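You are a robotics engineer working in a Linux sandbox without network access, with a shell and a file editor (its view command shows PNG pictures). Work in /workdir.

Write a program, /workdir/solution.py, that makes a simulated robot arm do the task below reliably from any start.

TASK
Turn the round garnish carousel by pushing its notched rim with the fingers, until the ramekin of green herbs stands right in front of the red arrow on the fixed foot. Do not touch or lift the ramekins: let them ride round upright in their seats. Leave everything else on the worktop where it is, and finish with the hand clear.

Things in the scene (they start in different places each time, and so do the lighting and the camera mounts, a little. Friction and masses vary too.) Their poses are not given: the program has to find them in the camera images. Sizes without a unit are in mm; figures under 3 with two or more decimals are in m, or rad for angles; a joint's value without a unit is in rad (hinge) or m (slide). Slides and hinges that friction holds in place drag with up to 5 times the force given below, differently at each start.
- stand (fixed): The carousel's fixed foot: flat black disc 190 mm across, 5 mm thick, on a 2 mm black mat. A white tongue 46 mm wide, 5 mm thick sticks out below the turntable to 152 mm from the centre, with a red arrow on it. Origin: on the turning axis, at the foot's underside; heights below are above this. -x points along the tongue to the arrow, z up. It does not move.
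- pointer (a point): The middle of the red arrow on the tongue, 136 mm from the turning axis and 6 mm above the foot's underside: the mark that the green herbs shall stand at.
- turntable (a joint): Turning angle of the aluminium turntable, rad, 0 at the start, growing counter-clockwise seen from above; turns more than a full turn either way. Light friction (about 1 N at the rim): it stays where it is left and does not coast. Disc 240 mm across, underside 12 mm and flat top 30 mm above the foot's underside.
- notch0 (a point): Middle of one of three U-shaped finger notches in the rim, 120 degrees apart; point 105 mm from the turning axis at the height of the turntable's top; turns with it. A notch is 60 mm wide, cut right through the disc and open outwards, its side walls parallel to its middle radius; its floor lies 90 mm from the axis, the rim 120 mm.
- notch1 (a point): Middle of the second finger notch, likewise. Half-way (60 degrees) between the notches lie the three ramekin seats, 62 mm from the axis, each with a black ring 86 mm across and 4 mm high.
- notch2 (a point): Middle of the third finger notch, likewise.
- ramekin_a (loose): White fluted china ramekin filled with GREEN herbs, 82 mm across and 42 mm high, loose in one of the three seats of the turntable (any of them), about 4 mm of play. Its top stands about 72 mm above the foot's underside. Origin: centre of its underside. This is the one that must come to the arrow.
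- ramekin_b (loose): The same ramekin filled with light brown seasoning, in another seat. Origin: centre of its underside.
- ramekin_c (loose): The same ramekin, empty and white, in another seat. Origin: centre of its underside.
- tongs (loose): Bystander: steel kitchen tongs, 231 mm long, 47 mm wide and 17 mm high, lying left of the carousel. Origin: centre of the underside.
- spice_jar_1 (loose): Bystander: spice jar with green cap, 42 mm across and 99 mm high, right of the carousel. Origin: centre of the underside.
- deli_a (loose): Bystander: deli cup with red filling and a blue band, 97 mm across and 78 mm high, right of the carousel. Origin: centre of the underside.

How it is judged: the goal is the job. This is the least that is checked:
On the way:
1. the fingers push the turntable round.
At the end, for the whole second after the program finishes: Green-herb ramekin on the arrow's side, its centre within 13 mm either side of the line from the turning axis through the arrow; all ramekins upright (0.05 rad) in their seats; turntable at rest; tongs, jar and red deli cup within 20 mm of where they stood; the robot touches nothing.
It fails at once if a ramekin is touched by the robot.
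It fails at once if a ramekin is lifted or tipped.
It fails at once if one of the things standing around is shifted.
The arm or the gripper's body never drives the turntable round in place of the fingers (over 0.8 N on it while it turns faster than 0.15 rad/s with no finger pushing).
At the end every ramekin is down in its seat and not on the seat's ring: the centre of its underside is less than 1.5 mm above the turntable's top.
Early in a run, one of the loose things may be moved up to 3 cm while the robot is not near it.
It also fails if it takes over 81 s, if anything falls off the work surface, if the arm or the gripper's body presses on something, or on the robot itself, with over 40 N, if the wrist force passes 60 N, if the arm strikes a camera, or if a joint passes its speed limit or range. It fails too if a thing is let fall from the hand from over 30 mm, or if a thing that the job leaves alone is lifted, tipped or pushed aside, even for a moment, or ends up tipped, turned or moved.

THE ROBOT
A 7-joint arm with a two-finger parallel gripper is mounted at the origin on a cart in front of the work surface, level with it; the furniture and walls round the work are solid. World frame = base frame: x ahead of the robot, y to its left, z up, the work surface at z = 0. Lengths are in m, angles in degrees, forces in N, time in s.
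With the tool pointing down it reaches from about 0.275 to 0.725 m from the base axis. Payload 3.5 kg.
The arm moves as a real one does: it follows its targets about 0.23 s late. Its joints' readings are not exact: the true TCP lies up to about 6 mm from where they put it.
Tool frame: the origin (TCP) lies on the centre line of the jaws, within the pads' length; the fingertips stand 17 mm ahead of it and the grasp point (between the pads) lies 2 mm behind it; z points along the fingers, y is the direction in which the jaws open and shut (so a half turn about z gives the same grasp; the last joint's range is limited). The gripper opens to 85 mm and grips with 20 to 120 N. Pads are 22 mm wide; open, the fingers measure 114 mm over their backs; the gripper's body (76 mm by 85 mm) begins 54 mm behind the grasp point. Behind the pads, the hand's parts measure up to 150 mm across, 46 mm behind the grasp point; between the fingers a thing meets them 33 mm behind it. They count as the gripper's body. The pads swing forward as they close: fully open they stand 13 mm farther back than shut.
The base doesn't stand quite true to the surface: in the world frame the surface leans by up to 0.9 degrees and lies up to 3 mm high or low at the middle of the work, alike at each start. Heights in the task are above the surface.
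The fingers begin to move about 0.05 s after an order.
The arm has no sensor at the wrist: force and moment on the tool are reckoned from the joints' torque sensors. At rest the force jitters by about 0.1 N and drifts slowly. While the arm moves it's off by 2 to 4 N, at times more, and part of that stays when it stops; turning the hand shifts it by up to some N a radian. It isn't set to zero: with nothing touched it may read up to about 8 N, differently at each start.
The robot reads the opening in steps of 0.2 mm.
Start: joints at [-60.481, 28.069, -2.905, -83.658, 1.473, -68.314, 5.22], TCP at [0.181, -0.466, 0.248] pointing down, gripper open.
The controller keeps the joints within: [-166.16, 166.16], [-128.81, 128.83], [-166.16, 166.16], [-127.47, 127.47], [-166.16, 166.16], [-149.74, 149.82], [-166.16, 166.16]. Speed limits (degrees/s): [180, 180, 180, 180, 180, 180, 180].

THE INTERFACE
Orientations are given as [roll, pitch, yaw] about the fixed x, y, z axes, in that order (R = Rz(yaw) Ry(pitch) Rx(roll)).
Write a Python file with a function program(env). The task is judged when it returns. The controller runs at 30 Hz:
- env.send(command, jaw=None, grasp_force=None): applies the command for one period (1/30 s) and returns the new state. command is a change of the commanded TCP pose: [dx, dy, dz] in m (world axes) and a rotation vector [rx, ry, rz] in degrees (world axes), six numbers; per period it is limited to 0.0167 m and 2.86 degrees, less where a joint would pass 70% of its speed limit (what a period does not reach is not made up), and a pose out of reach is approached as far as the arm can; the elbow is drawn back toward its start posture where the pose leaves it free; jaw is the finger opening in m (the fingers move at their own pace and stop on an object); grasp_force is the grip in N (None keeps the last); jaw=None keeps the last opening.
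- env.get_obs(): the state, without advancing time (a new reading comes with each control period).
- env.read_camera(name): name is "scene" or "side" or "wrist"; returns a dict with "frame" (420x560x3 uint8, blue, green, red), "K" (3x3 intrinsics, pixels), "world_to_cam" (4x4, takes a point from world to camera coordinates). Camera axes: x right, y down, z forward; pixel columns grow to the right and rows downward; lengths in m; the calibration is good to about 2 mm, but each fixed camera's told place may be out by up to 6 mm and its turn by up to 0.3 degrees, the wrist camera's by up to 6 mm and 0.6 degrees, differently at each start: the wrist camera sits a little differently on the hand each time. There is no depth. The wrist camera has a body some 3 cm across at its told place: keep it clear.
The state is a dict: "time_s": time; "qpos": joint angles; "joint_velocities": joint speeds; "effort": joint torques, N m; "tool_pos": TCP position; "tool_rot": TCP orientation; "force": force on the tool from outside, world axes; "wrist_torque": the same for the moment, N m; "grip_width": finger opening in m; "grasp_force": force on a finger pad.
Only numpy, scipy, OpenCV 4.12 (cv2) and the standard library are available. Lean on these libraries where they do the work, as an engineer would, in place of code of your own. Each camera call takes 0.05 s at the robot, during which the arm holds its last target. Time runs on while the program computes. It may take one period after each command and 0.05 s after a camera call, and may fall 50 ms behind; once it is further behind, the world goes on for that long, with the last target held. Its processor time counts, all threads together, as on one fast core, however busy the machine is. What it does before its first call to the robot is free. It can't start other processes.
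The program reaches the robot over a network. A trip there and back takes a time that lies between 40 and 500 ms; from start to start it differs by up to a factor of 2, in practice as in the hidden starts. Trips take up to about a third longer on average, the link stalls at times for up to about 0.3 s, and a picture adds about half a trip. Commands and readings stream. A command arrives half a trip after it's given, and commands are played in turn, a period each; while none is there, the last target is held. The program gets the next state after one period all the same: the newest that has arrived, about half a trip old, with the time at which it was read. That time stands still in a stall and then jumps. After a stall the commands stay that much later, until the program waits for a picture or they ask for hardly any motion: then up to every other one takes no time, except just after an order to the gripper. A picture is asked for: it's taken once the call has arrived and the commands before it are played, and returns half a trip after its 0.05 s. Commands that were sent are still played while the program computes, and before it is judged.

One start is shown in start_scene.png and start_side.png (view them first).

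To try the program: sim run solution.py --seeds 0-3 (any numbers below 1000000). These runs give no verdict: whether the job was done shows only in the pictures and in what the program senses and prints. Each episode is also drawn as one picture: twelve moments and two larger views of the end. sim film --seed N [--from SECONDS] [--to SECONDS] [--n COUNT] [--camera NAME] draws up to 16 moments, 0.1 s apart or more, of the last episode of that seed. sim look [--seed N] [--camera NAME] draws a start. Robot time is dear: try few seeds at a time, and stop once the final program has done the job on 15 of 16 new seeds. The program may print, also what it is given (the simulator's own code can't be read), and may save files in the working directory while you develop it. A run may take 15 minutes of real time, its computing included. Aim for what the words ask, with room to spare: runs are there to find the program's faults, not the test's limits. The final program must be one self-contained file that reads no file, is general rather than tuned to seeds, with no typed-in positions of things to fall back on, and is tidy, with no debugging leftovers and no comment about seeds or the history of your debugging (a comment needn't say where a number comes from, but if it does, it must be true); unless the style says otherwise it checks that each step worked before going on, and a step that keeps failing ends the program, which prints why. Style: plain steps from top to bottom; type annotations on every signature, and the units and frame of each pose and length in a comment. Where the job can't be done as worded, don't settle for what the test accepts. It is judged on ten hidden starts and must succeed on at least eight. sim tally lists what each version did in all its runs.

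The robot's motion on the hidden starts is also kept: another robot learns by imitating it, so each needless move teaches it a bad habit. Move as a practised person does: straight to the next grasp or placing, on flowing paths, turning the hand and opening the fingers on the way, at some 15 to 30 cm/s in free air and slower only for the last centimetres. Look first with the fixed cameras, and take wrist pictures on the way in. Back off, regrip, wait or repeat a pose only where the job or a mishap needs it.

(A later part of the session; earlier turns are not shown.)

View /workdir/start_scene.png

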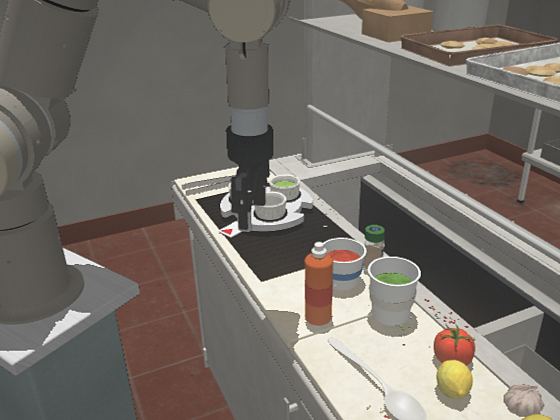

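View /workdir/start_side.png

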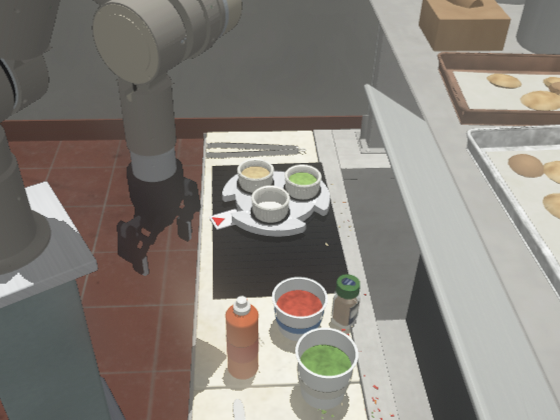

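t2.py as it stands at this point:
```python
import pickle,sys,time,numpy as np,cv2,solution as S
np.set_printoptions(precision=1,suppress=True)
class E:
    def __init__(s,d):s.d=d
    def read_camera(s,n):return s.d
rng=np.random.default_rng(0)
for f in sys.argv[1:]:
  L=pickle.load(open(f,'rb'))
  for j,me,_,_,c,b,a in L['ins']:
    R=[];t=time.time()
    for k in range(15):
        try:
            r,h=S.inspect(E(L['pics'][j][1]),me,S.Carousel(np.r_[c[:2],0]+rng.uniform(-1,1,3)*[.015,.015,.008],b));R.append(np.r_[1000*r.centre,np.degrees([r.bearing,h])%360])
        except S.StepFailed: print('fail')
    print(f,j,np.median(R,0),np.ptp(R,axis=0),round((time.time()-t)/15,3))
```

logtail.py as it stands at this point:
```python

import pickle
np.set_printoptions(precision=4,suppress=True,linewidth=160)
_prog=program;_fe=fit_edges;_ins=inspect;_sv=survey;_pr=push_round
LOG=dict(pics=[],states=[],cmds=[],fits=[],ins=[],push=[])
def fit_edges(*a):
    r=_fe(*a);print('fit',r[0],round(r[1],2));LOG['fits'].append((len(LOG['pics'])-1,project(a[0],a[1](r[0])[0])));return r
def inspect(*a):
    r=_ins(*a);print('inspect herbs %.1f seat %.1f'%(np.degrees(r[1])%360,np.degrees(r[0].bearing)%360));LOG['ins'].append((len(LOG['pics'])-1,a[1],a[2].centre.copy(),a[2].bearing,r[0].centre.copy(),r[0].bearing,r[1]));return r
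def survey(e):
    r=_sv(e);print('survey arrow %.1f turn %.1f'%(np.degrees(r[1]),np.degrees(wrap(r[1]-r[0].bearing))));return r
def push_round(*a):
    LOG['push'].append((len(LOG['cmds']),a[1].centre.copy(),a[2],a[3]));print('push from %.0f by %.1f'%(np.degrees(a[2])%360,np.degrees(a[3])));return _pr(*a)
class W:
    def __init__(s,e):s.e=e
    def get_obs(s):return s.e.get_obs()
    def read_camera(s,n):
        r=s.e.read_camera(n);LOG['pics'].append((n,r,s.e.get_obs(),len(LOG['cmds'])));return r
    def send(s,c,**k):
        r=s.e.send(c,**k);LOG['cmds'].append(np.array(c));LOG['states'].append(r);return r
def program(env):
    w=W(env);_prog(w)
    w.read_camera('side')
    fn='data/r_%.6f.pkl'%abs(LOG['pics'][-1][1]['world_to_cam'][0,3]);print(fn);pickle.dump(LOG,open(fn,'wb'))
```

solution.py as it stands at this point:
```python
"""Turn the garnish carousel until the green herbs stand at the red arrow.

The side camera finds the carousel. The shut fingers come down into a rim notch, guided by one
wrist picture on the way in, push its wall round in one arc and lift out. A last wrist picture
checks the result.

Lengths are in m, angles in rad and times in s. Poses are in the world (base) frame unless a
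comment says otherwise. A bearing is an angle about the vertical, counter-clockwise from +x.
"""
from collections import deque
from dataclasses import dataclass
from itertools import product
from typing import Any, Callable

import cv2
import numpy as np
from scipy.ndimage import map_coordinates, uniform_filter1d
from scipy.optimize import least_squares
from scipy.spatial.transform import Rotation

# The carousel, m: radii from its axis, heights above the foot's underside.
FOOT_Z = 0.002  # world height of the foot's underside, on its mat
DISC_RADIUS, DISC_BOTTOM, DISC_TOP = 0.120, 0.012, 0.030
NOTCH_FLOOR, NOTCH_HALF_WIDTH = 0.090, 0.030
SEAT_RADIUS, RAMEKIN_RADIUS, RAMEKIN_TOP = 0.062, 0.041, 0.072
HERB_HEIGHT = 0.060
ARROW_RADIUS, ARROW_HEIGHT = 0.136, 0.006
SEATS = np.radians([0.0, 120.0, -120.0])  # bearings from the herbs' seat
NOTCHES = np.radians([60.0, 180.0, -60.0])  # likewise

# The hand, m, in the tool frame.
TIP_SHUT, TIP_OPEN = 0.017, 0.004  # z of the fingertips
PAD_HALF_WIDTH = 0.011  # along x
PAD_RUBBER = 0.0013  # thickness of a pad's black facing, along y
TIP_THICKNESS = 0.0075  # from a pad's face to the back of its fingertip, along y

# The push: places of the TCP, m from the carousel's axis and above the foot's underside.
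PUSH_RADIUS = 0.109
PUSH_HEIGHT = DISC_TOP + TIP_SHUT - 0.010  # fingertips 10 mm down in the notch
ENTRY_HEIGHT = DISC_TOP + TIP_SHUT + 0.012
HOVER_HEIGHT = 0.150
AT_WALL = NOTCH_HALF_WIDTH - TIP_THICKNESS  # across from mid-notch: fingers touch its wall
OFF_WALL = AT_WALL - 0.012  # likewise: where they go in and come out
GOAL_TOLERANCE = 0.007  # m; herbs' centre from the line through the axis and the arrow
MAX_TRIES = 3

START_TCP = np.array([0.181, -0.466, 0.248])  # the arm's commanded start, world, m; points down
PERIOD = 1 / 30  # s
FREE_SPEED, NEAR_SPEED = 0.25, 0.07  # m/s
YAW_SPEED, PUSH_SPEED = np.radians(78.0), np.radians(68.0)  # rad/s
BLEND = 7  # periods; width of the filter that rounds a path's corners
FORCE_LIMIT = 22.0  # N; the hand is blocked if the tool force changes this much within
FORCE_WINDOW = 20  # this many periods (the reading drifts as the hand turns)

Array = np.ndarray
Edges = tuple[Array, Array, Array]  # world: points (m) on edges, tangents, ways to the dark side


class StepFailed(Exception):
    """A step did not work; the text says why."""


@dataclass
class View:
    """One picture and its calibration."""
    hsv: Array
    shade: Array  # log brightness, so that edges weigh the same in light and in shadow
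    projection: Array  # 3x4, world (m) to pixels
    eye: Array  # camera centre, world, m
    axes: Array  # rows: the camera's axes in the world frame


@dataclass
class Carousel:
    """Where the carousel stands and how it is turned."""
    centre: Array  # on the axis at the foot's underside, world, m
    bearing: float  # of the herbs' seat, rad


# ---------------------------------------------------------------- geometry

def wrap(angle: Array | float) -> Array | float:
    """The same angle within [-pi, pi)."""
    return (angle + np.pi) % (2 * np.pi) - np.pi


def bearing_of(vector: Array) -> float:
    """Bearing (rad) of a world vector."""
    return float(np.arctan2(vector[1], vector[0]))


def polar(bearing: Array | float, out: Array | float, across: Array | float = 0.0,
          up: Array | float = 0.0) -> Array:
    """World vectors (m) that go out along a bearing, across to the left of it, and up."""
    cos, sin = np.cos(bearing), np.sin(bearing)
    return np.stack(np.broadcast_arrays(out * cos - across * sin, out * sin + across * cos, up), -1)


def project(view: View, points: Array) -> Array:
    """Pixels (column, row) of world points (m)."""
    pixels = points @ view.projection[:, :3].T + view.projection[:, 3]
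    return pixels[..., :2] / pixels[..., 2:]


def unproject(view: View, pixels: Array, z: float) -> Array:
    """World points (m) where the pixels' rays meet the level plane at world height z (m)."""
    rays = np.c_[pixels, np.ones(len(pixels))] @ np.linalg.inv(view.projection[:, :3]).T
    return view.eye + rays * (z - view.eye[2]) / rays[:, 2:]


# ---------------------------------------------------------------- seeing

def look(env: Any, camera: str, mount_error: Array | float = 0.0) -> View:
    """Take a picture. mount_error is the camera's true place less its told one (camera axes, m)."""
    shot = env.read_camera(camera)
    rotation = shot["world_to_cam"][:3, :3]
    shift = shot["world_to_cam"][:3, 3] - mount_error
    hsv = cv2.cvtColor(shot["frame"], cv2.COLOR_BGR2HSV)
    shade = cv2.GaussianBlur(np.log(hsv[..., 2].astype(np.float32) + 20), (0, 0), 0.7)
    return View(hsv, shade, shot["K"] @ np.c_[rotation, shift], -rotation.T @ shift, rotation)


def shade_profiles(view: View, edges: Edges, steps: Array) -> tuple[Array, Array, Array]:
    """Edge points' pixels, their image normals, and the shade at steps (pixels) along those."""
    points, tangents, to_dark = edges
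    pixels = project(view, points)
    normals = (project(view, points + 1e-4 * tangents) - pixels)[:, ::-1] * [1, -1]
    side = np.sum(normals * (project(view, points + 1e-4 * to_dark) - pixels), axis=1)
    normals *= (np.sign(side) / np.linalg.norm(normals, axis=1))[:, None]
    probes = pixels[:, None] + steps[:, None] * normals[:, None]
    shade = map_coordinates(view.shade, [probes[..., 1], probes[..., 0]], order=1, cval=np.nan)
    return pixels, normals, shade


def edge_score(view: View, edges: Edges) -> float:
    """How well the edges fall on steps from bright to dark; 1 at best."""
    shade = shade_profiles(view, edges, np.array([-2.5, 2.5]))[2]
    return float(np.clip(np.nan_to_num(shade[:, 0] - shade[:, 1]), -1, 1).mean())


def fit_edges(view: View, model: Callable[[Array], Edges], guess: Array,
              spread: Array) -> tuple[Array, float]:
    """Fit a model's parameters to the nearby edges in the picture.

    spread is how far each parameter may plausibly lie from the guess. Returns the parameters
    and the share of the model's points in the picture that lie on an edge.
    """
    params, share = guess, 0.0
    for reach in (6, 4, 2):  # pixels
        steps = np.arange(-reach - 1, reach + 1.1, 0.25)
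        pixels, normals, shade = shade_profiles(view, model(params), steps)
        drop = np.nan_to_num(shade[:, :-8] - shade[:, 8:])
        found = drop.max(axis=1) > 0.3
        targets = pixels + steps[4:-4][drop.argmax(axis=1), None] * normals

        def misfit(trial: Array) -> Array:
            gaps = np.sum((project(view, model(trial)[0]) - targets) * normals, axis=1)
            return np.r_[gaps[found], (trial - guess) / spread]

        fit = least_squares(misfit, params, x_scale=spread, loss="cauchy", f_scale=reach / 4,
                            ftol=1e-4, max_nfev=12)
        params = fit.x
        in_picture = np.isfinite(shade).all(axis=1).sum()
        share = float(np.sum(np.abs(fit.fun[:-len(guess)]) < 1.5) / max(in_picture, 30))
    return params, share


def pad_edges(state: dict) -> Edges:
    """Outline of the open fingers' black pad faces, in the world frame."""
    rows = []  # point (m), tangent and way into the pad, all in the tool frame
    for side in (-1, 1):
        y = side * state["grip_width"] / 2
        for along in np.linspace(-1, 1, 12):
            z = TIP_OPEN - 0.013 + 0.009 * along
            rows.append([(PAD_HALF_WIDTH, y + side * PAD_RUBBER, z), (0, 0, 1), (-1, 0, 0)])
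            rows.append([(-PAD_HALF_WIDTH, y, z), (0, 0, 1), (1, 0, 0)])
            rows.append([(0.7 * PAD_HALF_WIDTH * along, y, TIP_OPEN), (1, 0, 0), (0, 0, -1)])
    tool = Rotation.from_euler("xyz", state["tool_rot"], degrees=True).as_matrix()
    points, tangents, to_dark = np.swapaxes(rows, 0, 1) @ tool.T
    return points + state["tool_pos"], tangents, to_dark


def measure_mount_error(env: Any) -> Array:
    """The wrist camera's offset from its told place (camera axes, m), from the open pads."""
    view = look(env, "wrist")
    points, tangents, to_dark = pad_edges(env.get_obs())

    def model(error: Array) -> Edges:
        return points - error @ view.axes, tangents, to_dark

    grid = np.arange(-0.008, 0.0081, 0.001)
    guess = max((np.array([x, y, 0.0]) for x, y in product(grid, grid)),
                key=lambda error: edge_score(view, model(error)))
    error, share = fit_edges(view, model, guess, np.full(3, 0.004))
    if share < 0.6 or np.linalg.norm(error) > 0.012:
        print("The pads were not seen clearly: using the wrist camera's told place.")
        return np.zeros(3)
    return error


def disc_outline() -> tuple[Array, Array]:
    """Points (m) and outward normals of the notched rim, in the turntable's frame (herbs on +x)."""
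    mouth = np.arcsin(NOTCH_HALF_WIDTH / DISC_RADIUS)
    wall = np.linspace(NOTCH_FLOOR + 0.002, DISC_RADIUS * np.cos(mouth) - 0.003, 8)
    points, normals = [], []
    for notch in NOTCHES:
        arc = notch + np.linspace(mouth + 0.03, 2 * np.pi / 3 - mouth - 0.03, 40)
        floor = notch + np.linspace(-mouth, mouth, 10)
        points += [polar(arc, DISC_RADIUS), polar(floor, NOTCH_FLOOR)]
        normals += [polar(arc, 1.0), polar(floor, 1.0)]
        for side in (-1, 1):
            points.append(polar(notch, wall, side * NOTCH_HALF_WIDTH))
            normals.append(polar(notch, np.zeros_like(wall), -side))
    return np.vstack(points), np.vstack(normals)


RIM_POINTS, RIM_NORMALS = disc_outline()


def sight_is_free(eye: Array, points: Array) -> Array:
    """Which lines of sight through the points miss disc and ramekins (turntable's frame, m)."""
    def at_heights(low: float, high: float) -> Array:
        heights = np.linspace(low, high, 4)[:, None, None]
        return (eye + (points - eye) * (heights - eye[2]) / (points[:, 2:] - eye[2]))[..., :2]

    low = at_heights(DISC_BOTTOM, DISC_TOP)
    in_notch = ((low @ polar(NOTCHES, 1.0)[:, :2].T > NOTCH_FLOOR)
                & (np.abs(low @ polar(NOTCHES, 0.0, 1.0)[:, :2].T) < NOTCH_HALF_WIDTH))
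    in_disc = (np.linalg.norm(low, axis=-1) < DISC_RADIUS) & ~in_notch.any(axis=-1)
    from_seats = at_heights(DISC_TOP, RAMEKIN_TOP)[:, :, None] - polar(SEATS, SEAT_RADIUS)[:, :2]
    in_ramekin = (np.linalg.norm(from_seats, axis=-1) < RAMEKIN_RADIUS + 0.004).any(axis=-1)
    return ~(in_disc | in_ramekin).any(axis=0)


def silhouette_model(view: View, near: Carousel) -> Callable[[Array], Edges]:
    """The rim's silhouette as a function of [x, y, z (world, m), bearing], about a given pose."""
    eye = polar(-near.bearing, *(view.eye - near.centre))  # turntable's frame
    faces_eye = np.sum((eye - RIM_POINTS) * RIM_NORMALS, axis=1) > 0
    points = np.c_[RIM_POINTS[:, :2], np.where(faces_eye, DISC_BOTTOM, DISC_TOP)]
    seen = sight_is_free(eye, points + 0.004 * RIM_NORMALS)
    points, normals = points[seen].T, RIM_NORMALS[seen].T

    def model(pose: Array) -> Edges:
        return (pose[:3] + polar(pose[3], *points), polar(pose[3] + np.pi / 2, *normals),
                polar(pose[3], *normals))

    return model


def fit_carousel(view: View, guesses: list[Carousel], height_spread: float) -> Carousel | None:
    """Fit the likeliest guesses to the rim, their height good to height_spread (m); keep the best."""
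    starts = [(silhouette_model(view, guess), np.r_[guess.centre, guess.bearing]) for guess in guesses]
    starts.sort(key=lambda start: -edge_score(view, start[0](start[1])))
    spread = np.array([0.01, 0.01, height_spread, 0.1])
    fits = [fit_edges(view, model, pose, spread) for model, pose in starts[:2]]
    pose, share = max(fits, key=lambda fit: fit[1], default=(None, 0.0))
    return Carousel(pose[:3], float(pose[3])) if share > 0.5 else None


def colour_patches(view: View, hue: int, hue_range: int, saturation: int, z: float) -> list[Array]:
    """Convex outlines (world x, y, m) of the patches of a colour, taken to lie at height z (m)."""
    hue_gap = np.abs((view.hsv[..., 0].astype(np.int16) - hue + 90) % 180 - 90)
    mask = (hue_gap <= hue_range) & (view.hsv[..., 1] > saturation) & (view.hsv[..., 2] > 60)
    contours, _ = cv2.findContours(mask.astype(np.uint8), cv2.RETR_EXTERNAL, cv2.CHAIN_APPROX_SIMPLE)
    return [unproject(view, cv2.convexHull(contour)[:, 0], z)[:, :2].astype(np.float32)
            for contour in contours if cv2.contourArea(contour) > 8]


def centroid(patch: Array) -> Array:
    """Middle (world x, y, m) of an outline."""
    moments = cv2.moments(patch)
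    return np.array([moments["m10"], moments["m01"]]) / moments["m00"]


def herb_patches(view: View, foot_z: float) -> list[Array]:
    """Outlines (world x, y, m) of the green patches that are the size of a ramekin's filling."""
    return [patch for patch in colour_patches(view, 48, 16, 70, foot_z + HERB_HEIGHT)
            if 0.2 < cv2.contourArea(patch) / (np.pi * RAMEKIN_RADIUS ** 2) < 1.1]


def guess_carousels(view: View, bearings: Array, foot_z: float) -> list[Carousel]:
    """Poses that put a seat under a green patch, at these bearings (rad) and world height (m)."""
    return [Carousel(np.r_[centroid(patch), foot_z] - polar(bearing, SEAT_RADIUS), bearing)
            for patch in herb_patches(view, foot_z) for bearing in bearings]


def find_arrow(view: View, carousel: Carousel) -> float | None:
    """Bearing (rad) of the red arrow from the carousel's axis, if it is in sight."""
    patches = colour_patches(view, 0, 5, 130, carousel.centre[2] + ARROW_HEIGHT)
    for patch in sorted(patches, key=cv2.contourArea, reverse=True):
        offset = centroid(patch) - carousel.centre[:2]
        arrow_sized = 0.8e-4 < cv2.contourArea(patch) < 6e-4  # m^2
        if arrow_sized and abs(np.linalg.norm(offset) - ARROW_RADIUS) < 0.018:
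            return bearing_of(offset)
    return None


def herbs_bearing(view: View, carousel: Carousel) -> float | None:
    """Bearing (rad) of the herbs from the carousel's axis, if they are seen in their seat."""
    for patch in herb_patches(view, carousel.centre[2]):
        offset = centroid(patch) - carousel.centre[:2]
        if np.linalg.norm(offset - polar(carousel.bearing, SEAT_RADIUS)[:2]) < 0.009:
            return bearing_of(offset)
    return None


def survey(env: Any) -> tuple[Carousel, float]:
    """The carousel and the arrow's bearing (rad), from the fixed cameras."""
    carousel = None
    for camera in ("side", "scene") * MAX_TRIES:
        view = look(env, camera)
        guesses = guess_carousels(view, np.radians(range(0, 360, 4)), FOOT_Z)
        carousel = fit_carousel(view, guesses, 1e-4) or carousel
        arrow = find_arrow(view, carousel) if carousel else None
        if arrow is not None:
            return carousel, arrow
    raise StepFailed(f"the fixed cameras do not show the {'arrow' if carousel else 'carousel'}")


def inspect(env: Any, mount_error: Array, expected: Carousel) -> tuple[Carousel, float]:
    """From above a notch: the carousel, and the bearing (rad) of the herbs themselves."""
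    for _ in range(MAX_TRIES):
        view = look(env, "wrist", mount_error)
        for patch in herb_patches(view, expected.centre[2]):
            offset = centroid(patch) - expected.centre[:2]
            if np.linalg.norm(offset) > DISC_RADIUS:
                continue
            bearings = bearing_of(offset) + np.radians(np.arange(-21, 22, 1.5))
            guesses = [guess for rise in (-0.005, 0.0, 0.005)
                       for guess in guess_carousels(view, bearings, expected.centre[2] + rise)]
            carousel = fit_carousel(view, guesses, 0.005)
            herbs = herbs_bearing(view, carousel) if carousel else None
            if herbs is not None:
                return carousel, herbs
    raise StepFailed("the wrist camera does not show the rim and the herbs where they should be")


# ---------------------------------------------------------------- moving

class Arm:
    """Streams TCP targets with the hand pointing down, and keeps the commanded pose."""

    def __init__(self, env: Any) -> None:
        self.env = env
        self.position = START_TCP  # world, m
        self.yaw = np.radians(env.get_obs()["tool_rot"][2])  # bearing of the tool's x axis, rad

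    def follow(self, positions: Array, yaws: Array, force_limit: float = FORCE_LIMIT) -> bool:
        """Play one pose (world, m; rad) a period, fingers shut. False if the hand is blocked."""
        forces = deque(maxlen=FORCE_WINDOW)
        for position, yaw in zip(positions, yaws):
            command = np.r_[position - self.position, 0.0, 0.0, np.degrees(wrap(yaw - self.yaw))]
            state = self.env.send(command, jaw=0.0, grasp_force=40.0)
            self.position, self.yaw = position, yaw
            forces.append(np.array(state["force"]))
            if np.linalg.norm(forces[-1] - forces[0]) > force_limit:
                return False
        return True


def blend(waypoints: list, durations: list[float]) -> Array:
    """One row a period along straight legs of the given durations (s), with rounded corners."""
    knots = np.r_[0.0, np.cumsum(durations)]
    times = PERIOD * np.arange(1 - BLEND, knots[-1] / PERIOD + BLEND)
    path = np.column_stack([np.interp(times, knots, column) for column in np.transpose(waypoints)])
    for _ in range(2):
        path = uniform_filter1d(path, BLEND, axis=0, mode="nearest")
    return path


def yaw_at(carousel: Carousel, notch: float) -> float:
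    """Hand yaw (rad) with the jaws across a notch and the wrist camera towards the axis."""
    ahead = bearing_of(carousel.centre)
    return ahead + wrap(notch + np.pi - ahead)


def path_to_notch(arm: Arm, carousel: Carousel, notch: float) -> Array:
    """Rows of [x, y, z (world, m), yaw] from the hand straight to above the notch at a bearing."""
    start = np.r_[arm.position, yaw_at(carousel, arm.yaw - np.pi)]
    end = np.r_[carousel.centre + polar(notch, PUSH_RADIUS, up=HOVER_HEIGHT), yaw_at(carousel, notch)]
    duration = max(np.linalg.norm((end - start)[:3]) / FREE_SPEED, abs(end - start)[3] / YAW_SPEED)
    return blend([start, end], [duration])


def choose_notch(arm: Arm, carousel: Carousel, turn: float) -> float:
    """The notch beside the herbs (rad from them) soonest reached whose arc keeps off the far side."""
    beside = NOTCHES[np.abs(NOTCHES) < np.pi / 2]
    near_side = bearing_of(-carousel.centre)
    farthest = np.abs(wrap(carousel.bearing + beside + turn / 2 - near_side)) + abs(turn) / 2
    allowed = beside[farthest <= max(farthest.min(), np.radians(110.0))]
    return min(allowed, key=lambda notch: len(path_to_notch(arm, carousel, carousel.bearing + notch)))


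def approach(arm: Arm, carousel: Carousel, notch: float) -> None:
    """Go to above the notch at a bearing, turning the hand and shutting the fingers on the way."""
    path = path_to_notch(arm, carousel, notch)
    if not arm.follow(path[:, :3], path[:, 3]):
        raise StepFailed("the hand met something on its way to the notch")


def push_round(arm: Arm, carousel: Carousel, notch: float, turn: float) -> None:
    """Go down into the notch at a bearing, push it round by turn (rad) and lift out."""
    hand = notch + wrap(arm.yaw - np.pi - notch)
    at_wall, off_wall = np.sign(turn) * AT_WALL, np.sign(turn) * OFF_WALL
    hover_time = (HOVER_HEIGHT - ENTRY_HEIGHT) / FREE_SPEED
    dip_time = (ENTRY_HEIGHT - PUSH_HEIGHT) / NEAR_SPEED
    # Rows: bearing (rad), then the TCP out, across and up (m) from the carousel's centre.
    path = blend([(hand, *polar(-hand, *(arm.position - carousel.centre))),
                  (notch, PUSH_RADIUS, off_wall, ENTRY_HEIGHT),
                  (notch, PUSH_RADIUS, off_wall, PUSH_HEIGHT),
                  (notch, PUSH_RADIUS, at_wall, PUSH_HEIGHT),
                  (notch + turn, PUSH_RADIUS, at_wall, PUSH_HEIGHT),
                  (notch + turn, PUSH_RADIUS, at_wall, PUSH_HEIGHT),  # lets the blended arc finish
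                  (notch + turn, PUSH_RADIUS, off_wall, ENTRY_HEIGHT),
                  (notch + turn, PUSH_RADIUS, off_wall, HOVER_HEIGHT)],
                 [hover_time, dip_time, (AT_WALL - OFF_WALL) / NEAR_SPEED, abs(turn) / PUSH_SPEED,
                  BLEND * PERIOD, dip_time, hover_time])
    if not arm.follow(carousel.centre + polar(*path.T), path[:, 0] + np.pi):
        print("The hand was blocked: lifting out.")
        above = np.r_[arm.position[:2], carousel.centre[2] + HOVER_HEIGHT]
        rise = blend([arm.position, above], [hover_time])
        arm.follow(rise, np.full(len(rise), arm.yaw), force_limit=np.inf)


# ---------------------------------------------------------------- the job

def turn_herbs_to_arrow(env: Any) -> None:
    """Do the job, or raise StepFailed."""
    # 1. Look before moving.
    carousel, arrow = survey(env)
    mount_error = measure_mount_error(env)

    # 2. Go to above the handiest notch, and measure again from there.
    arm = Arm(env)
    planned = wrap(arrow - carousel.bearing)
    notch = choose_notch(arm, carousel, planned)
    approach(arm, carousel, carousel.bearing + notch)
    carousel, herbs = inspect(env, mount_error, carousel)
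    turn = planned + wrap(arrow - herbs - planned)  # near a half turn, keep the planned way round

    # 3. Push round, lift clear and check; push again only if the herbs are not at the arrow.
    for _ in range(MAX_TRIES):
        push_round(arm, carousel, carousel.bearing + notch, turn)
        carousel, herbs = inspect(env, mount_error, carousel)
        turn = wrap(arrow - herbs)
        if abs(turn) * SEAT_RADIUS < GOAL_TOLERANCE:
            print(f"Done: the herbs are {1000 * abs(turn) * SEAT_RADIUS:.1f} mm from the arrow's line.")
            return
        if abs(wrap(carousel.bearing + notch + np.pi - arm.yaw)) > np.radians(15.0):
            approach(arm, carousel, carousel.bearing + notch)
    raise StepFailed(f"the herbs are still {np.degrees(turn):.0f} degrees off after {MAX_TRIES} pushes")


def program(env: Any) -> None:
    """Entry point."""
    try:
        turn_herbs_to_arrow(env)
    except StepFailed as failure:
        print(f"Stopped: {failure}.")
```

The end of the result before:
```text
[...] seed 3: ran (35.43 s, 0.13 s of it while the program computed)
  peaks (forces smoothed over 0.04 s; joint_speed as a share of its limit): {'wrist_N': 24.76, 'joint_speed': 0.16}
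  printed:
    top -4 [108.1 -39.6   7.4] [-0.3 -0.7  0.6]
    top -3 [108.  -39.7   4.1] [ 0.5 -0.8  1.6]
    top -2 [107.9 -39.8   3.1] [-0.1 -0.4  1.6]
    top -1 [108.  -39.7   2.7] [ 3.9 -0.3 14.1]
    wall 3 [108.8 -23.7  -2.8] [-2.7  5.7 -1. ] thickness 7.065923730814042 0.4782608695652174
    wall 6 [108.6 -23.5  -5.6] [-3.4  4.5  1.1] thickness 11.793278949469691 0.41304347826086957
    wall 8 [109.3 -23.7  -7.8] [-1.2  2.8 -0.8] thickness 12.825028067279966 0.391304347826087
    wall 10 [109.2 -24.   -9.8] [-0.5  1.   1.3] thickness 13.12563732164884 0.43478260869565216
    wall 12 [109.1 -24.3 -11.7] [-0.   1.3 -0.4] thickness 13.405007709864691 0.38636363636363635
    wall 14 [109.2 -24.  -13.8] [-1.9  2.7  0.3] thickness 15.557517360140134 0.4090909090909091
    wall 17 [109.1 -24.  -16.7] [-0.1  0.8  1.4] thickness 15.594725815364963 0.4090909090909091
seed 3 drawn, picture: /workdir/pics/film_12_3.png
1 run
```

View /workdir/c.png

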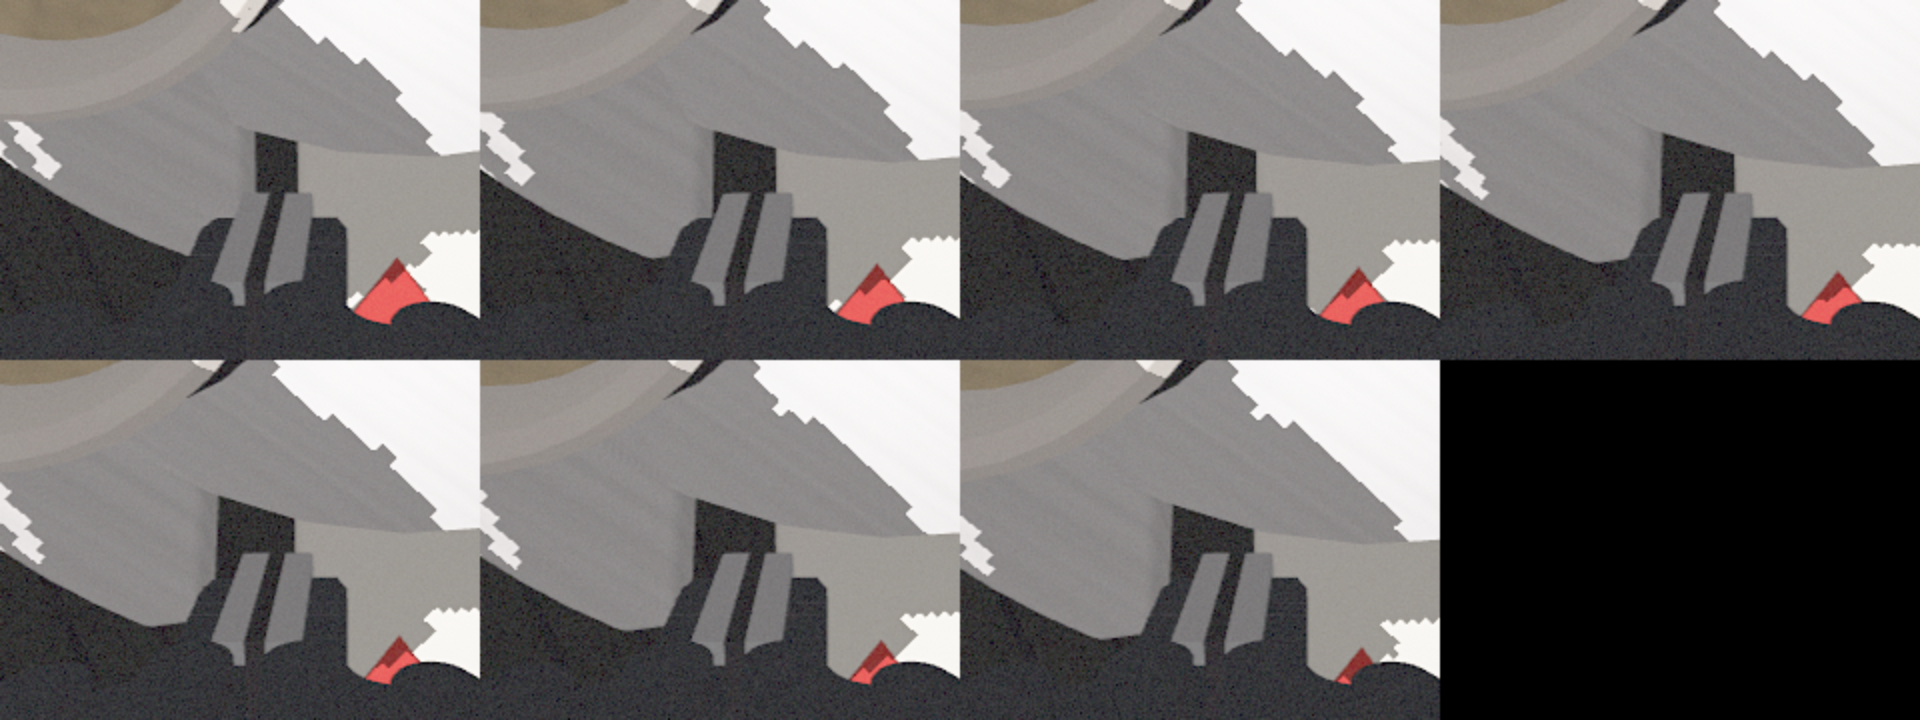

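```bash
cd /workdir; python3 - <<'E'
s=open('solution.py').read()
def rep(a,b):
    global s
    assert s.count(a)==1,a
    s=s.replace(a,b)
def between(a,b,new):
    global s
    i=s.index(a);j=s.index(b,i);s=s[:i]+new+s[j:]
between("TIP_THICKNESS =","\n","FINGER_THICKNESS = 0.013  # along y, from a pad's face to where its tapered back meets the rim")
rep("NOTCH_HALF_WIDTH - TIP_THICKNESS","NOTCH_HALF_WIDTH - FINGER_THICKNESS")
between("OFF_WALL =","\n","OFF_WALL = AT_WALL - 0.011  # likewise: where they go in\nARC_LIMIT = np.radians(125.0)  # from the robot's side of the rim; spares reach and the last joint")
between("        for patch in herb_patches(view, expected.centre[2]):","    raise StepFailed(\"the wrist",'''        rough = [bearing_of(centroid(patch) - expected.centre[:2])
                 for patch in herb_patches(view, expected.centre[2])]
        bearings = np.add.outer(rough, np.radians(np.arange(-21, 22, 1.5))).ravel()
        guesses = [guess for rise in (-0.005, 0.0, 0.005)
                   for guess in guess_carousels(view, bearings, expected.centre[2] + rise)
                   if np.linalg.norm(guess.centre - expected.centre) < 0.035]
        carousel = fit_carousel(view, guesses, 0.005)
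        herbs = herbs_bearing(view, carousel) if carousel else None
        if herbs is not None:
            return carousel, herbs
''')
between("def choose_notch(","def approach(",'''def plan_push(arm: Arm, carousel: Carousel, arrow: float) -> tuple[float, float]:
    """The quickest push that keeps off the far side: notch (rad from the herbs) and turn (rad)."""
    near_side = bearing_of(-carousel.centre)
    anticlockwise = (arrow - carousel.bearing) % (2 * np.pi)

    def cost(push: tuple[float, float]) -> tuple[float, float]:
        start, turn = carousel.bearing + push[0], push[1]
        farthest = abs(wrap(start + turn / 2 - near_side)) + abs(turn) / 2
        duration = PERIOD * len(path_to_notch(arm, carousel, start)) + abs(turn) / PUSH_SPEED
        return max(farthest, ARC_LIMIT), duration

    beside_herbs = NOTCHES[np.abs(NOTCHES) < np.pi / 2]  # from these the wrist camera sees them
    return min(product(beside_herbs, (anticlockwise, anticlockwise - 2 * np.pi)), key=cost)


''')
rep("""                  (notch + turn, PUSH_RADIUS, off_wall, ENTRY_HEIGHT),
                  (notch + turn, PUSH_RADIUS, off_wall, HOVER_HEIGHT)],""","""                  (notch + turn, PUSH_RADIUS, at_wall, ENTRY_HEIGHT),
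                  (notch + turn, PUSH_RADIUS, at_wall, HOVER_HEIGHT)],""")
rep("""    planned = wrap(arrow - carousel.bearing)
    notch = choose_notch(arm, carousel, planned)
""","""    notch, planned = plan_push(arm, carousel, arrow)
""")
rep("# near a half turn, keep the planned way round","# keeps to the planned way round")
rep("HOVER_HEIGHT = 0.150","HOVER_HEIGHT = 0.160")
open('solution.py','w').write(s)
E
python3 t2.py data/r_*; sed -i "s/print('fit',r\[0\],round(r\[1\],2));/LOG.setdefault('sh',[]).append(round(r[1],2));/; s/print(fn);/print(fn,LOG['sh']);/; s/print('inspect herbs/print(r[0].centre,'inspect herbs/; s/print('survey arrow/print(r[0].centre,'survey arrow/" logtail.py
cat solution.py logtail.py > dev.py; sim run dev.py --seeds 5-8
```

```text
data/r_0.564132.pkl 2 [ 536.1 -234.4   -0.   287.2  287.1] [0.  0.1 0.1 0.  0. ] 0.064
data/r_0.564132.pkl 3 [ 534.8 -231.4    0.4  124.5  124.1] [0.  0.1 0.1 0.  0. ] 0.063
data/r_0.567607.pkl 2 [ 504.2 -263.4    0.3  193.2  193.3] [0.  0.  0.1 0.  0. ] 0.064
data/r_0.567607.pkl 3 [ 504.7 -263.5   -0.8  132.3  132.6] [0.  0.1 0.1 0.  0.1] 0.063
data/r_0.570673.pkl 2 [ 512.5 -253.6   -1.5  328.4  328.3] [0.1 0.  0.1 0.1 0.1] 0.059
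data/r_0.570673.pkl 3 [ 510.  -253.8   -0.2  144.5  144.7] [0.  0.  0.1 0.  0. ] 0.06
data/r_0.580690.pkl 2 [ 514.8 -271.5   -1.3  310.3  310.1] [0.  0.  0.1 0.  0. ] 0.064
data/r_0.580690.pkl 3 [ 518.  -270.3   -1.   132.   132.1] [0.  0.1 0.1 0.5 0.1] 0.066
seed 5: ran (9.21 s, 0.25 s of it while the program computed)
  peaks (forces smoothed over 0.04 s; joint_speed as a share of its limit): {'wrist_N': 8.16, 'joint_speed': 0.39}
  printed:
    [ 0.5034 -0.2513  0.002 ] survey arrow 125.5 turn 74.0
    [ 0.5063 -0.2583  0.0002] inspect herbs 51.4 seat 51.0
    push from 111 by 74.1
    [ 0.5064 -0.2597  0.0007] inspect herbs 122.5 seat 122.6
    Done: the herbs are 3.2 mm from the arrow's line.
    data/r_0.548059.pkl [0.87, 0.85, 0.93, 0.8, 0.8, 0.76, 0.75]
seed 6: ran (8.99 s, 0.23 s of it while the program computed)
  peaks (forces smoothed over 0.04 s; joint_speed as a share of its limit): {'wrist_N': 6.51, 'joint_speed': 0.38}
  printed:
    [ 0.5411 -0.2385  0.002 ] survey arrow 140.0 turn -78.2
    [ 0.5379 -0.2461 -0.    ] inspect herbs 218.3 seat 218.7
    push from 159 by -78.4
    [ 0.5388 -0.2461 -0.001 ] inspect herbs 143.1 seat 142.6
    Done: the herbs are 3.3 mm from the arrow's line.
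    data/r_0.557457.pkl [0.78, 0.79, 0.99, 0.82, 0.82, 0.85, 0.85]
seed 7: ran (9.31 s, 0.26 s of it while the program computed)
  peaks (forces smoothed over 0.04 s; joint_speed as a share of its limit): {'wrist_N': 9.37, 'joint_speed': 0.35}
  printed:
    [ 0.5375 -0.1927  0.002 ] survey arrow 165.4 turn -48.4
    [ 0.5443 -0.1989 -0.0002] inspect herbs 214.2 seat 214.8
    push from 155 by -48.8
    [ 0.545  -0.1983 -0.0009] inspect herbs 168.9 seat 168.2
    Done: the herbs are 3.7 mm from the arrow's line.
    data/r_0.563289.pkl [0.88, 0.86, 0.99, 0.8, 0.8, 0.9, 0.9]
seed 8: ran (8.66 s, 0.23 s of it while the program computed)
  peaks (forces smoothed over 0.04 s; joint_speed as a share of its limit): {'wrist_N': 8.33, 'joint_speed': 0.35}
  printed:
    [ 0.5145 -0.2684  0.002 ] survey arrow 144.3 turn -47.3
    [ 0.5161 -0.2625  0.0005] inspect herbs 191.4 seat 191.3
    push from 131 by -47.1
    [ 0.5156 -0.2608  0.0003] inspect herbs 146.5 seat 146.5
    Done: the herbs are 2.5 mm from the arrow's line.
    data/r_0.582471.pkl [0.76, 0.73, 0.99, 0.79, 0.76, 0.88, 0.87]
seed 5 drawn, picture: /workdir/pics/film_16_5.png
seed 6 drawn, picture: /workdir/pics/film_16_6.png
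seed 7 drawn, picture: /workdir/pics/film_16_7.png
seed 8 drawn, picture: /workdir/pics/film_16_8.png
4 run
```

```bash
cd /workdir; python3 - <<'E'
s=open('solution.py').read()
def rep(a,b):
    global s
    assert s.count(a)==1,a
    s=s.replace(a,b)
rep("ARC_LIMIT = ","FOLLOW_THROUGH = AT_WALL + 0.005  # likewise: last target, as the arm trails and yields a little\nARC_LIMIT = ")
rep("    at_wall, off_wall = np.sign(turn) * AT_WALL, np.sign(turn) * OFF_WALL","    off_wall, at_wall, through = np.sign(turn) * np.array([OFF_WALL, AT_WALL, FOLLOW_THROUGH])")
rep("""at_wall, PUSH_HEIGHT),  # lets the blended arc finish
                  (notch + turn, PUSH_RADIUS, at_wall, ENTRY_HEIGHT),
                  (notch + turn, PUSH_RADIUS, at_wall, HOVER""","""through, PUSH_HEIGHT),
                  (notch + turn, PUSH_RADIUS, through, ENTRY_HEIGHT),
                  (notch + turn, PUSH_RADIUS, through, HOVER""")
rep("""FORCE_LIMIT = 22.0  # N; the hand is blocked if the tool force changes this much within
FORCE_WINDOW = 20  # this many periods (the reading drifts as the hand turns)""","""FORCE_LIMIT = 22.0  # N; a change this large within FORCE_WINDOW means the hand is blocked
FORCE_WINDOW = 20  # periods; short, because the force reading drifts as the hand turns""")
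rep("    rows = []  # point","    rows = []  # point")
open('solution.py','w').write(s)
E
cat solution.py logtail.py > dev.py; cat dev.py - > fault.py <<'E'
_p2=push_round
def push_round(arm,c,n,t):
    return _p2(arm,c,n,t-np.sign(t)*np.radians(14)*(len(LOG['push'])==0)+np.sign(t)*np.radians(10)*(len(LOG['push'])==1))
E
sim run fault.py --seeds 0; sim run dev.py --seeds 100-103
```

```text
seed 0: ran (16.64 s, 0.33 s of it while the program computed)
  peaks (forces smoothed over 0.04 s; joint_speed as a share of its limit): {'wrist_N': 5.77, 'joint_speed': 0.38}
  printed:
    [ 0.5482 -0.2125  0.002 ] survey arrow 159.6 turn 85.7
    [ 0.5583 -0.2118  0.    ] inspect herbs 74.4 seat 74.1
    push from 134 by 71.1
    [ 0.5552 -0.2128 -0.0002] inspect herbs 144.2 seat 144.3
    push from 204 by 25.4
    [ 0.5549 -0.2134 -0.0001] inspect herbs 168.7 seat 169.1
    push from 229 by -9.1
    [ 0.5551 -0.2135 -0.001 ] inspect herbs 157.7 seat 158.1
    Done: the herbs are 2.0 mm from the arrow's line.
    data/r_0.562240.pkl [0.77, 0.77, 0.99, 0.82, 0.81, 0.89, 0.89, 0.86, 0.85, 0.82, 0.81]
seed 0 drawn, picture: /workdir/pics/film_17_0.png
1 run
seed 100: ran (8.82 s, 0.23 s of it while the program computed)
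  peaks (forces smoothed over 0.04 s; joint_speed as a share of its limit): {'wrist_N': 9.81, 'joint_speed': 0.37}
  printed:
    [ 0.5281 -0.2498  0.002 ] survey arrow 169.4 turn -47.9
    [ 0.539  -0.2478  0.0027] inspect herbs 216.8 seat 215.0
    push from 155 by -47.4
    [ 0.5371 -0.2462  0.0023] inspect herbs 167.7 seat 167.9
    Done: the herbs are 1.8 mm from the arrow's line.
    data/r_0.565668.pkl [0.76, 0.74, 0.99, 0.81, 0.81, 0.87, 0.87]
seed 101: ran (11.86 s, 0.24 s of it while the program computed)
  peaks (forces smoothed over 0.04 s; joint_speed as a share of its limit): {'wrist_N': 11.98, 'joint_speed': 0.43}
  printed:
    [ 0.5454 -0.2041  0.002 ] survey arrow 143.2 turn 171.4
    [ 0.5488 -0.2052 -0.0011] inspect herbs 331.9 seat 332.4
    push from 272 by -188.7
    [ 0.5509 -0.2032 -0.0009] inspect herbs 145.5 seat 145.3
    Done: the herbs are 2.5 mm from the arrow's line.
    data/r_0.565652.pkl [0.83, 0.84, 0.99, 0.89, 0.89, 0.91, 0.94]
seed 102: ran (10.97 s, 0.23 s of it while the program computed)
  peaks (forces smoothed over 0.04 s; joint_speed as a share of its limit): {'wrist_N': 10.7, 'joint_speed': 0.42}
  printed:
    [ 0.5098 -0.2692  0.002 ] survey arrow 152.8 turn -170.9
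    [ 0.5165 -0.2603 -0.0005] inspect herbs 323.0 seat 324.3
    push from 264 by -170.2
    [ 0.5166 -0.2591 -0.0002] inspect herbs 155.1 seat 154.9
    Done: the herbs are 2.4 mm from the arrow's line.
    data/r_0.573168.pkl [0.75, 0.79, 0.94, 0.92, 0.92, 0.92, 0.93]
seed 103: ran (11.4 s, 0.25 s of it while the program computed)
  peaks (forces smoothed over 0.04 s; joint_speed as a share of its limit): {'wrist_N': 8.97, 'joint_speed': 0.4}
  printed:
    [ 0.4889 -0.2967  0.002 ] survey arrow 158.9 turn 167.7
    [ 0.4971 -0.3118 -0.0007] inspect herbs 351.2 seat 351.2
    push from 51 by 167.7
    [ 0.496  -0.3142 -0.0005] inspect herbs 158.1 seat 157.7
    Done: the herbs are 0.9 mm from the arrow's line.
    data/r_0.560347.pkl [0.76, 0.74, 0.97, 0.66, 0.65, 0.83, 0.85]
seed 100 drawn, picture: /workdir/pics/film_21_100.png
seed 101 drawn, picture: /workdir/pics/film_21_101.png
seed 102 drawn, picture: /workdir/pics/film_21_102.png
seed 103 drawn, picture: /workdir/pics/film_21_103.png
4 run
```

View /workdir/pics/film_21_103.png

```bash
cd /workdir; sim run dev.py --seeds 104-111 | tee run2.txt| grep -v drawn; sim run solution.py --seeds 112-115
```

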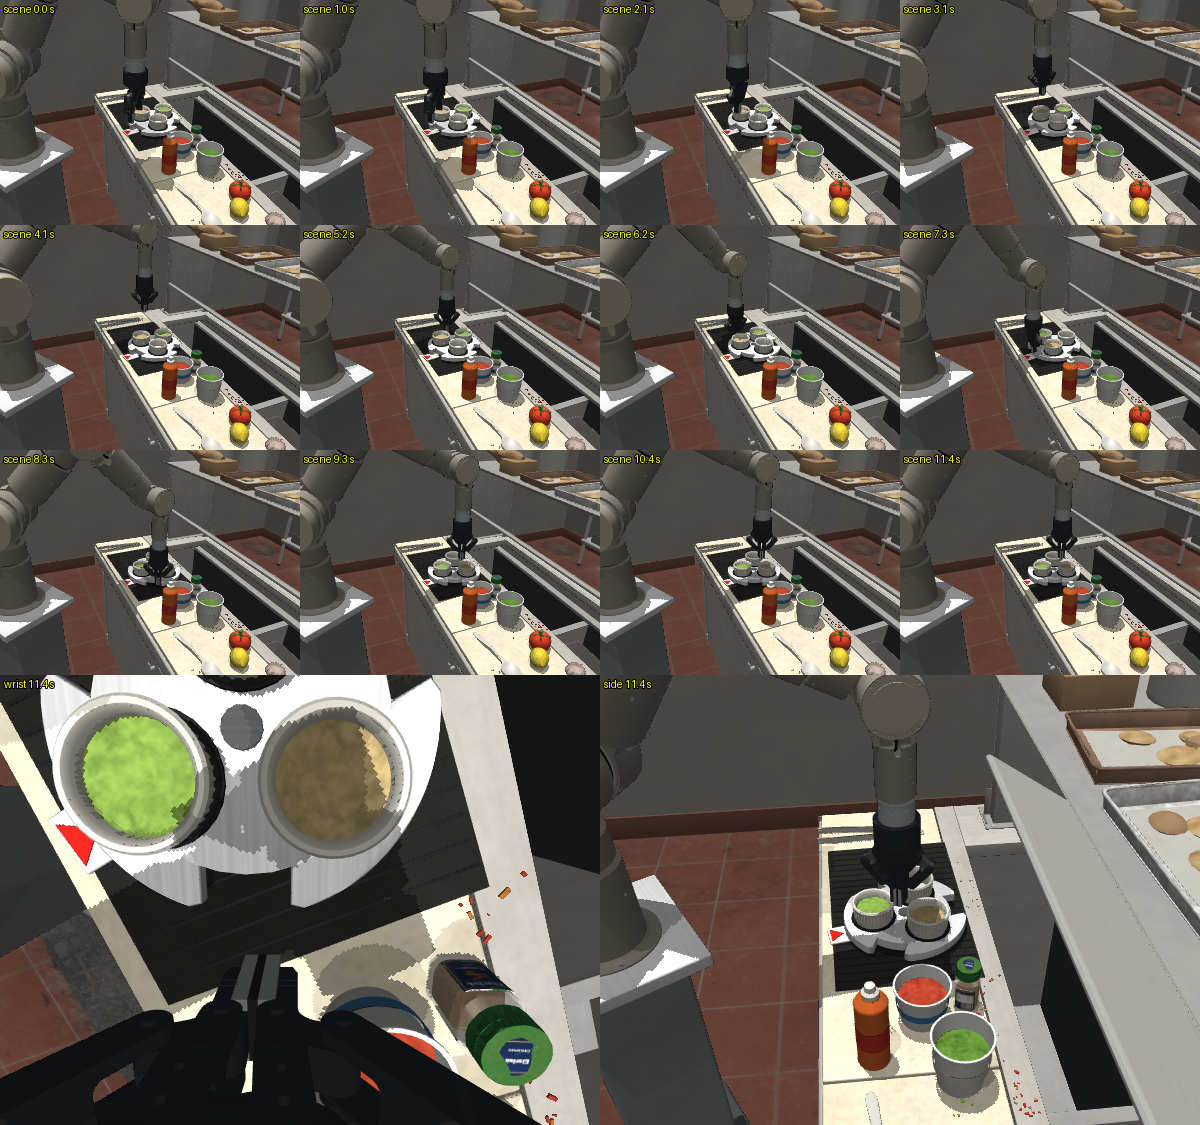

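```text
seed 104: ran (9.43 s, 0.25 s of it while the program computed)
  peaks (forces smoothed over 0.04 s; joint_speed as a share of its limit): {'wrist_N': 6.21, 'joint_speed': 0.36}
  printed:
    [ 0.5303 -0.2183  0.002 ] survey arrow 143.6 turn -61.6
    [ 0.5398 -0.2201  0.0007] inspect herbs 205.4 seat 205.7
    push from 146 by -61.8
    [ 0.5389 -0.2187 -0.0002] inspect herbs 144.1 seat 143.8
    Done: the herbs are 0.5 mm from the arrow's line.
    data/r_0.572119.pkl [0.91, 0.92, 1.0, 0.81, 0.81, 0.93, 0.93]
seed 105: ran (8.98 s, 0.24 s of it while the program computed)
  peaks (forces smoothed over 0.04 s; joint_speed as a share of its limit): {'wrist_N': 3.33, 'joint_speed': 0.33}
  printed:
    [ 0.4959 -0.2852  0.002 ] survey arrow 151.6 turn 49.1
    [ 0.4993 -0.2788  0.0009] inspect herbs 104.3 seat 104.2
    push from 164 by 47.3
    [ 0.4972 -0.2794  0.001 ] inspect herbs 151.3 seat 151.8
    Done: the herbs are 0.4 mm from the arrow's line.
    data/r_0.588776.pkl [0.78, 0.78, 0.94, 0.82, 0.82, 0.93, 0.93]
seed 106: ran (9.26 s, 0.23 s of it while the program computed)
  peaks (forces smoothed over 0.04 s; joint_speed as a share of its limit): {'wrist_N': 9.98, 'joint_speed': 0.39}
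  printed:
    [ 0.5009 -0.3134  0.002 ] survey arrow 134.1 turn 82.4
    [ 0.5076 -0.3127  0.0004] inspect herbs 51.3 seat 51.0
    push from 111 by 82.8
    [ 0.5061 -0.313   0.0003] inspect herbs 132.8 seat 133.4
    Done: the herbs are 1.4 mm from the arrow's line.
    data/r_0.585253.pkl [0.85, 0.84, 0.99, 0.81, 0.81, 0.88, 0.88]
seed 107: ran (9.44 s, 0.23 s of it while the program computed)
  peaks (forces smoothed over 0.04 s; joint_speed as a share of its limit): {'wrist_N': 2.53, 'joint_speed': 0.34}
  printed:
    [ 0.4836 -0.3033  0.002 ] survey arrow 176.4 turn 75.2
    [ 0.4932 -0.3066  0.0008] inspect herbs 102.2 seat 99.3
    push from 159 by 74.2
    [ 0.49   -0.3063 -0.    ] inspect herbs 174.3 seat 174.5
    Done: the herbs are 2.3 mm from the arrow's line.
    data/r_0.570327.pkl [0.92, 0.92, 0.97, 0.81, 0.81, 0.86, 0.87]
seed 108: ran (11.0 s, 0.23 s of it while the program computed)
  peaks (forces smoothed over 0.04 s; joint_speed as a share of its limit): {'wrist_N': 7.68, 'joint_speed': 0.4}
  printed:
    [ 0.4949 -0.2935  0.002 ] survey arrow 169.2 turn 177.7
    [ 0.4881 -0.3001 -0.0009] inspect herbs 351.6 seat 351.8
    push from 52 by 177.6
    [ 0.4878 -0.3022 -0.0003] inspect herbs 168.6 seat 168.3
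    Done: the herbs are 0.7 mm from the arrow's line.
    data/r_0.564794.pkl [0.91, 0.89, 0.99, 0.91, 0.91, 0.87, 0.9]
seed 109: ran (11.37 s, 0.26 s of it while the program computed)
  peaks (forces smoothed over 0.04 s; joint_speed as a share of its limit): {'wrist_N': 6.51, 'joint_speed': 0.41}
  printed:
    [ 0.4983 -0.2794  0.002 ] survey arrow 149.1 turn 179.4
    [ 0.4984 -0.2846 -0.0002] inspect herbs 329.9 seat 329.7
    push from 30 by 179.2
    [ 0.5006 -0.2881  0.0009] inspect herbs 147.6 seat 147.5
    Done: the herbs are 1.6 mm from the arrow's line.
    data/r_0.567601.pkl [0.92, 0.92, 0.96, 0.86, 0.85, 0.93, 0.93]
seed 110: ran (9.66 s, 0.24 s of it while the program computed)
  peaks (forces smoothed over 0.04 s; joint_speed as a share of its limit): {'wrist_N': 14.59, 'joint_speed': 0.38}
  printed:
    [ 0.5438 -0.2093  0.002 ] survey arrow 160.4 turn 72.6
    [ 0.547  -0.2066  0.0011] inspect herbs 88.1 seat 87.7
    push from 148 by 72.3
    [ 0.546  -0.2067  0.0004] inspect herbs 159.0 seat 159.0
    Done: the herbs are 1.5 mm from the arrow's line.
    data/r_0.567477.pkl [0.94, 0.94, 1.0, 0.79, 0.79, 0.98, 0.98]
seed 111: ran (11.32 s, 0.23 s of it while the program computed)
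  peaks (forces smoothed over 0.04 s; joint_speed as a share of its limit): {'wrist_N': 4.91, 'joint_speed': 0.4}
  printed:
    [ 0.498  -0.3076  0.002 ] survey arrow 174.1 turn 168.6
    [ 0.4945 -0.3129 -0.0005] inspect herbs 5.7 seat 5.6
    push from 66 by 168.4
    [ 0.4922 -0.3113  0.0004] inspect herbs 175.5 seat 175.2
    Done: the herbs are 1.5 mm from the arrow's line.
    data/r_0.566599.pkl [0.91, 0.91, 0.99, 0.79, 0.79, 0.89, 0.9]
8 run
seed 112: ran (7.9 s, 0.08 s of it while the program computed)
  peaks (forces smoothed over 0.04 s; joint_speed as a share of its limit): {'wrist_N': 5.12, 'joint_speed': 0.36}
  printed:
    Done: the herbs are 2.0 mm from the arrow's line.
seed 113: ran (8.97 s, 0.08 s of it while the program computed)
  peaks (forces smoothed over 0.04 s; joint_speed as a share of its limit): {'wrist_N': 4.14, 'joint_speed': 0.38}
  printed:
    Done: the herbs are 0.1 mm from the arrow's line.
seed 114: ran (9.67 s, 0.07 s of it while the program computed)
  peaks (forces smoothed over 0.04 s; joint_speed as a share of its limit): {'wrist_N': 7.7, 'joint_speed': 0.42}
  printed:
    Done: the herbs are 1.0 mm from the arrow's line.
seed 115: ran (7.82 s, 0.08 s of it while the program computed)
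  peaks (forces smoothed over 0.04 s; joint_speed as a share of its limit): {'wrist_N': 7.9, 'joint_speed': 0.35}
  printed:
    Done: the herbs are 0.6 mm from the arrow's line.
seed 112 drawn, picture: /workdir/pics/film_33_112.png
seed 113 drawn, picture: /workdir/pics/film_33_113.png
seed 114 drawn, picture: /workdir/pics/film_33_114.png
seed 115 drawn, picture: /workdir/pics/film_33_115.png
4 run
```

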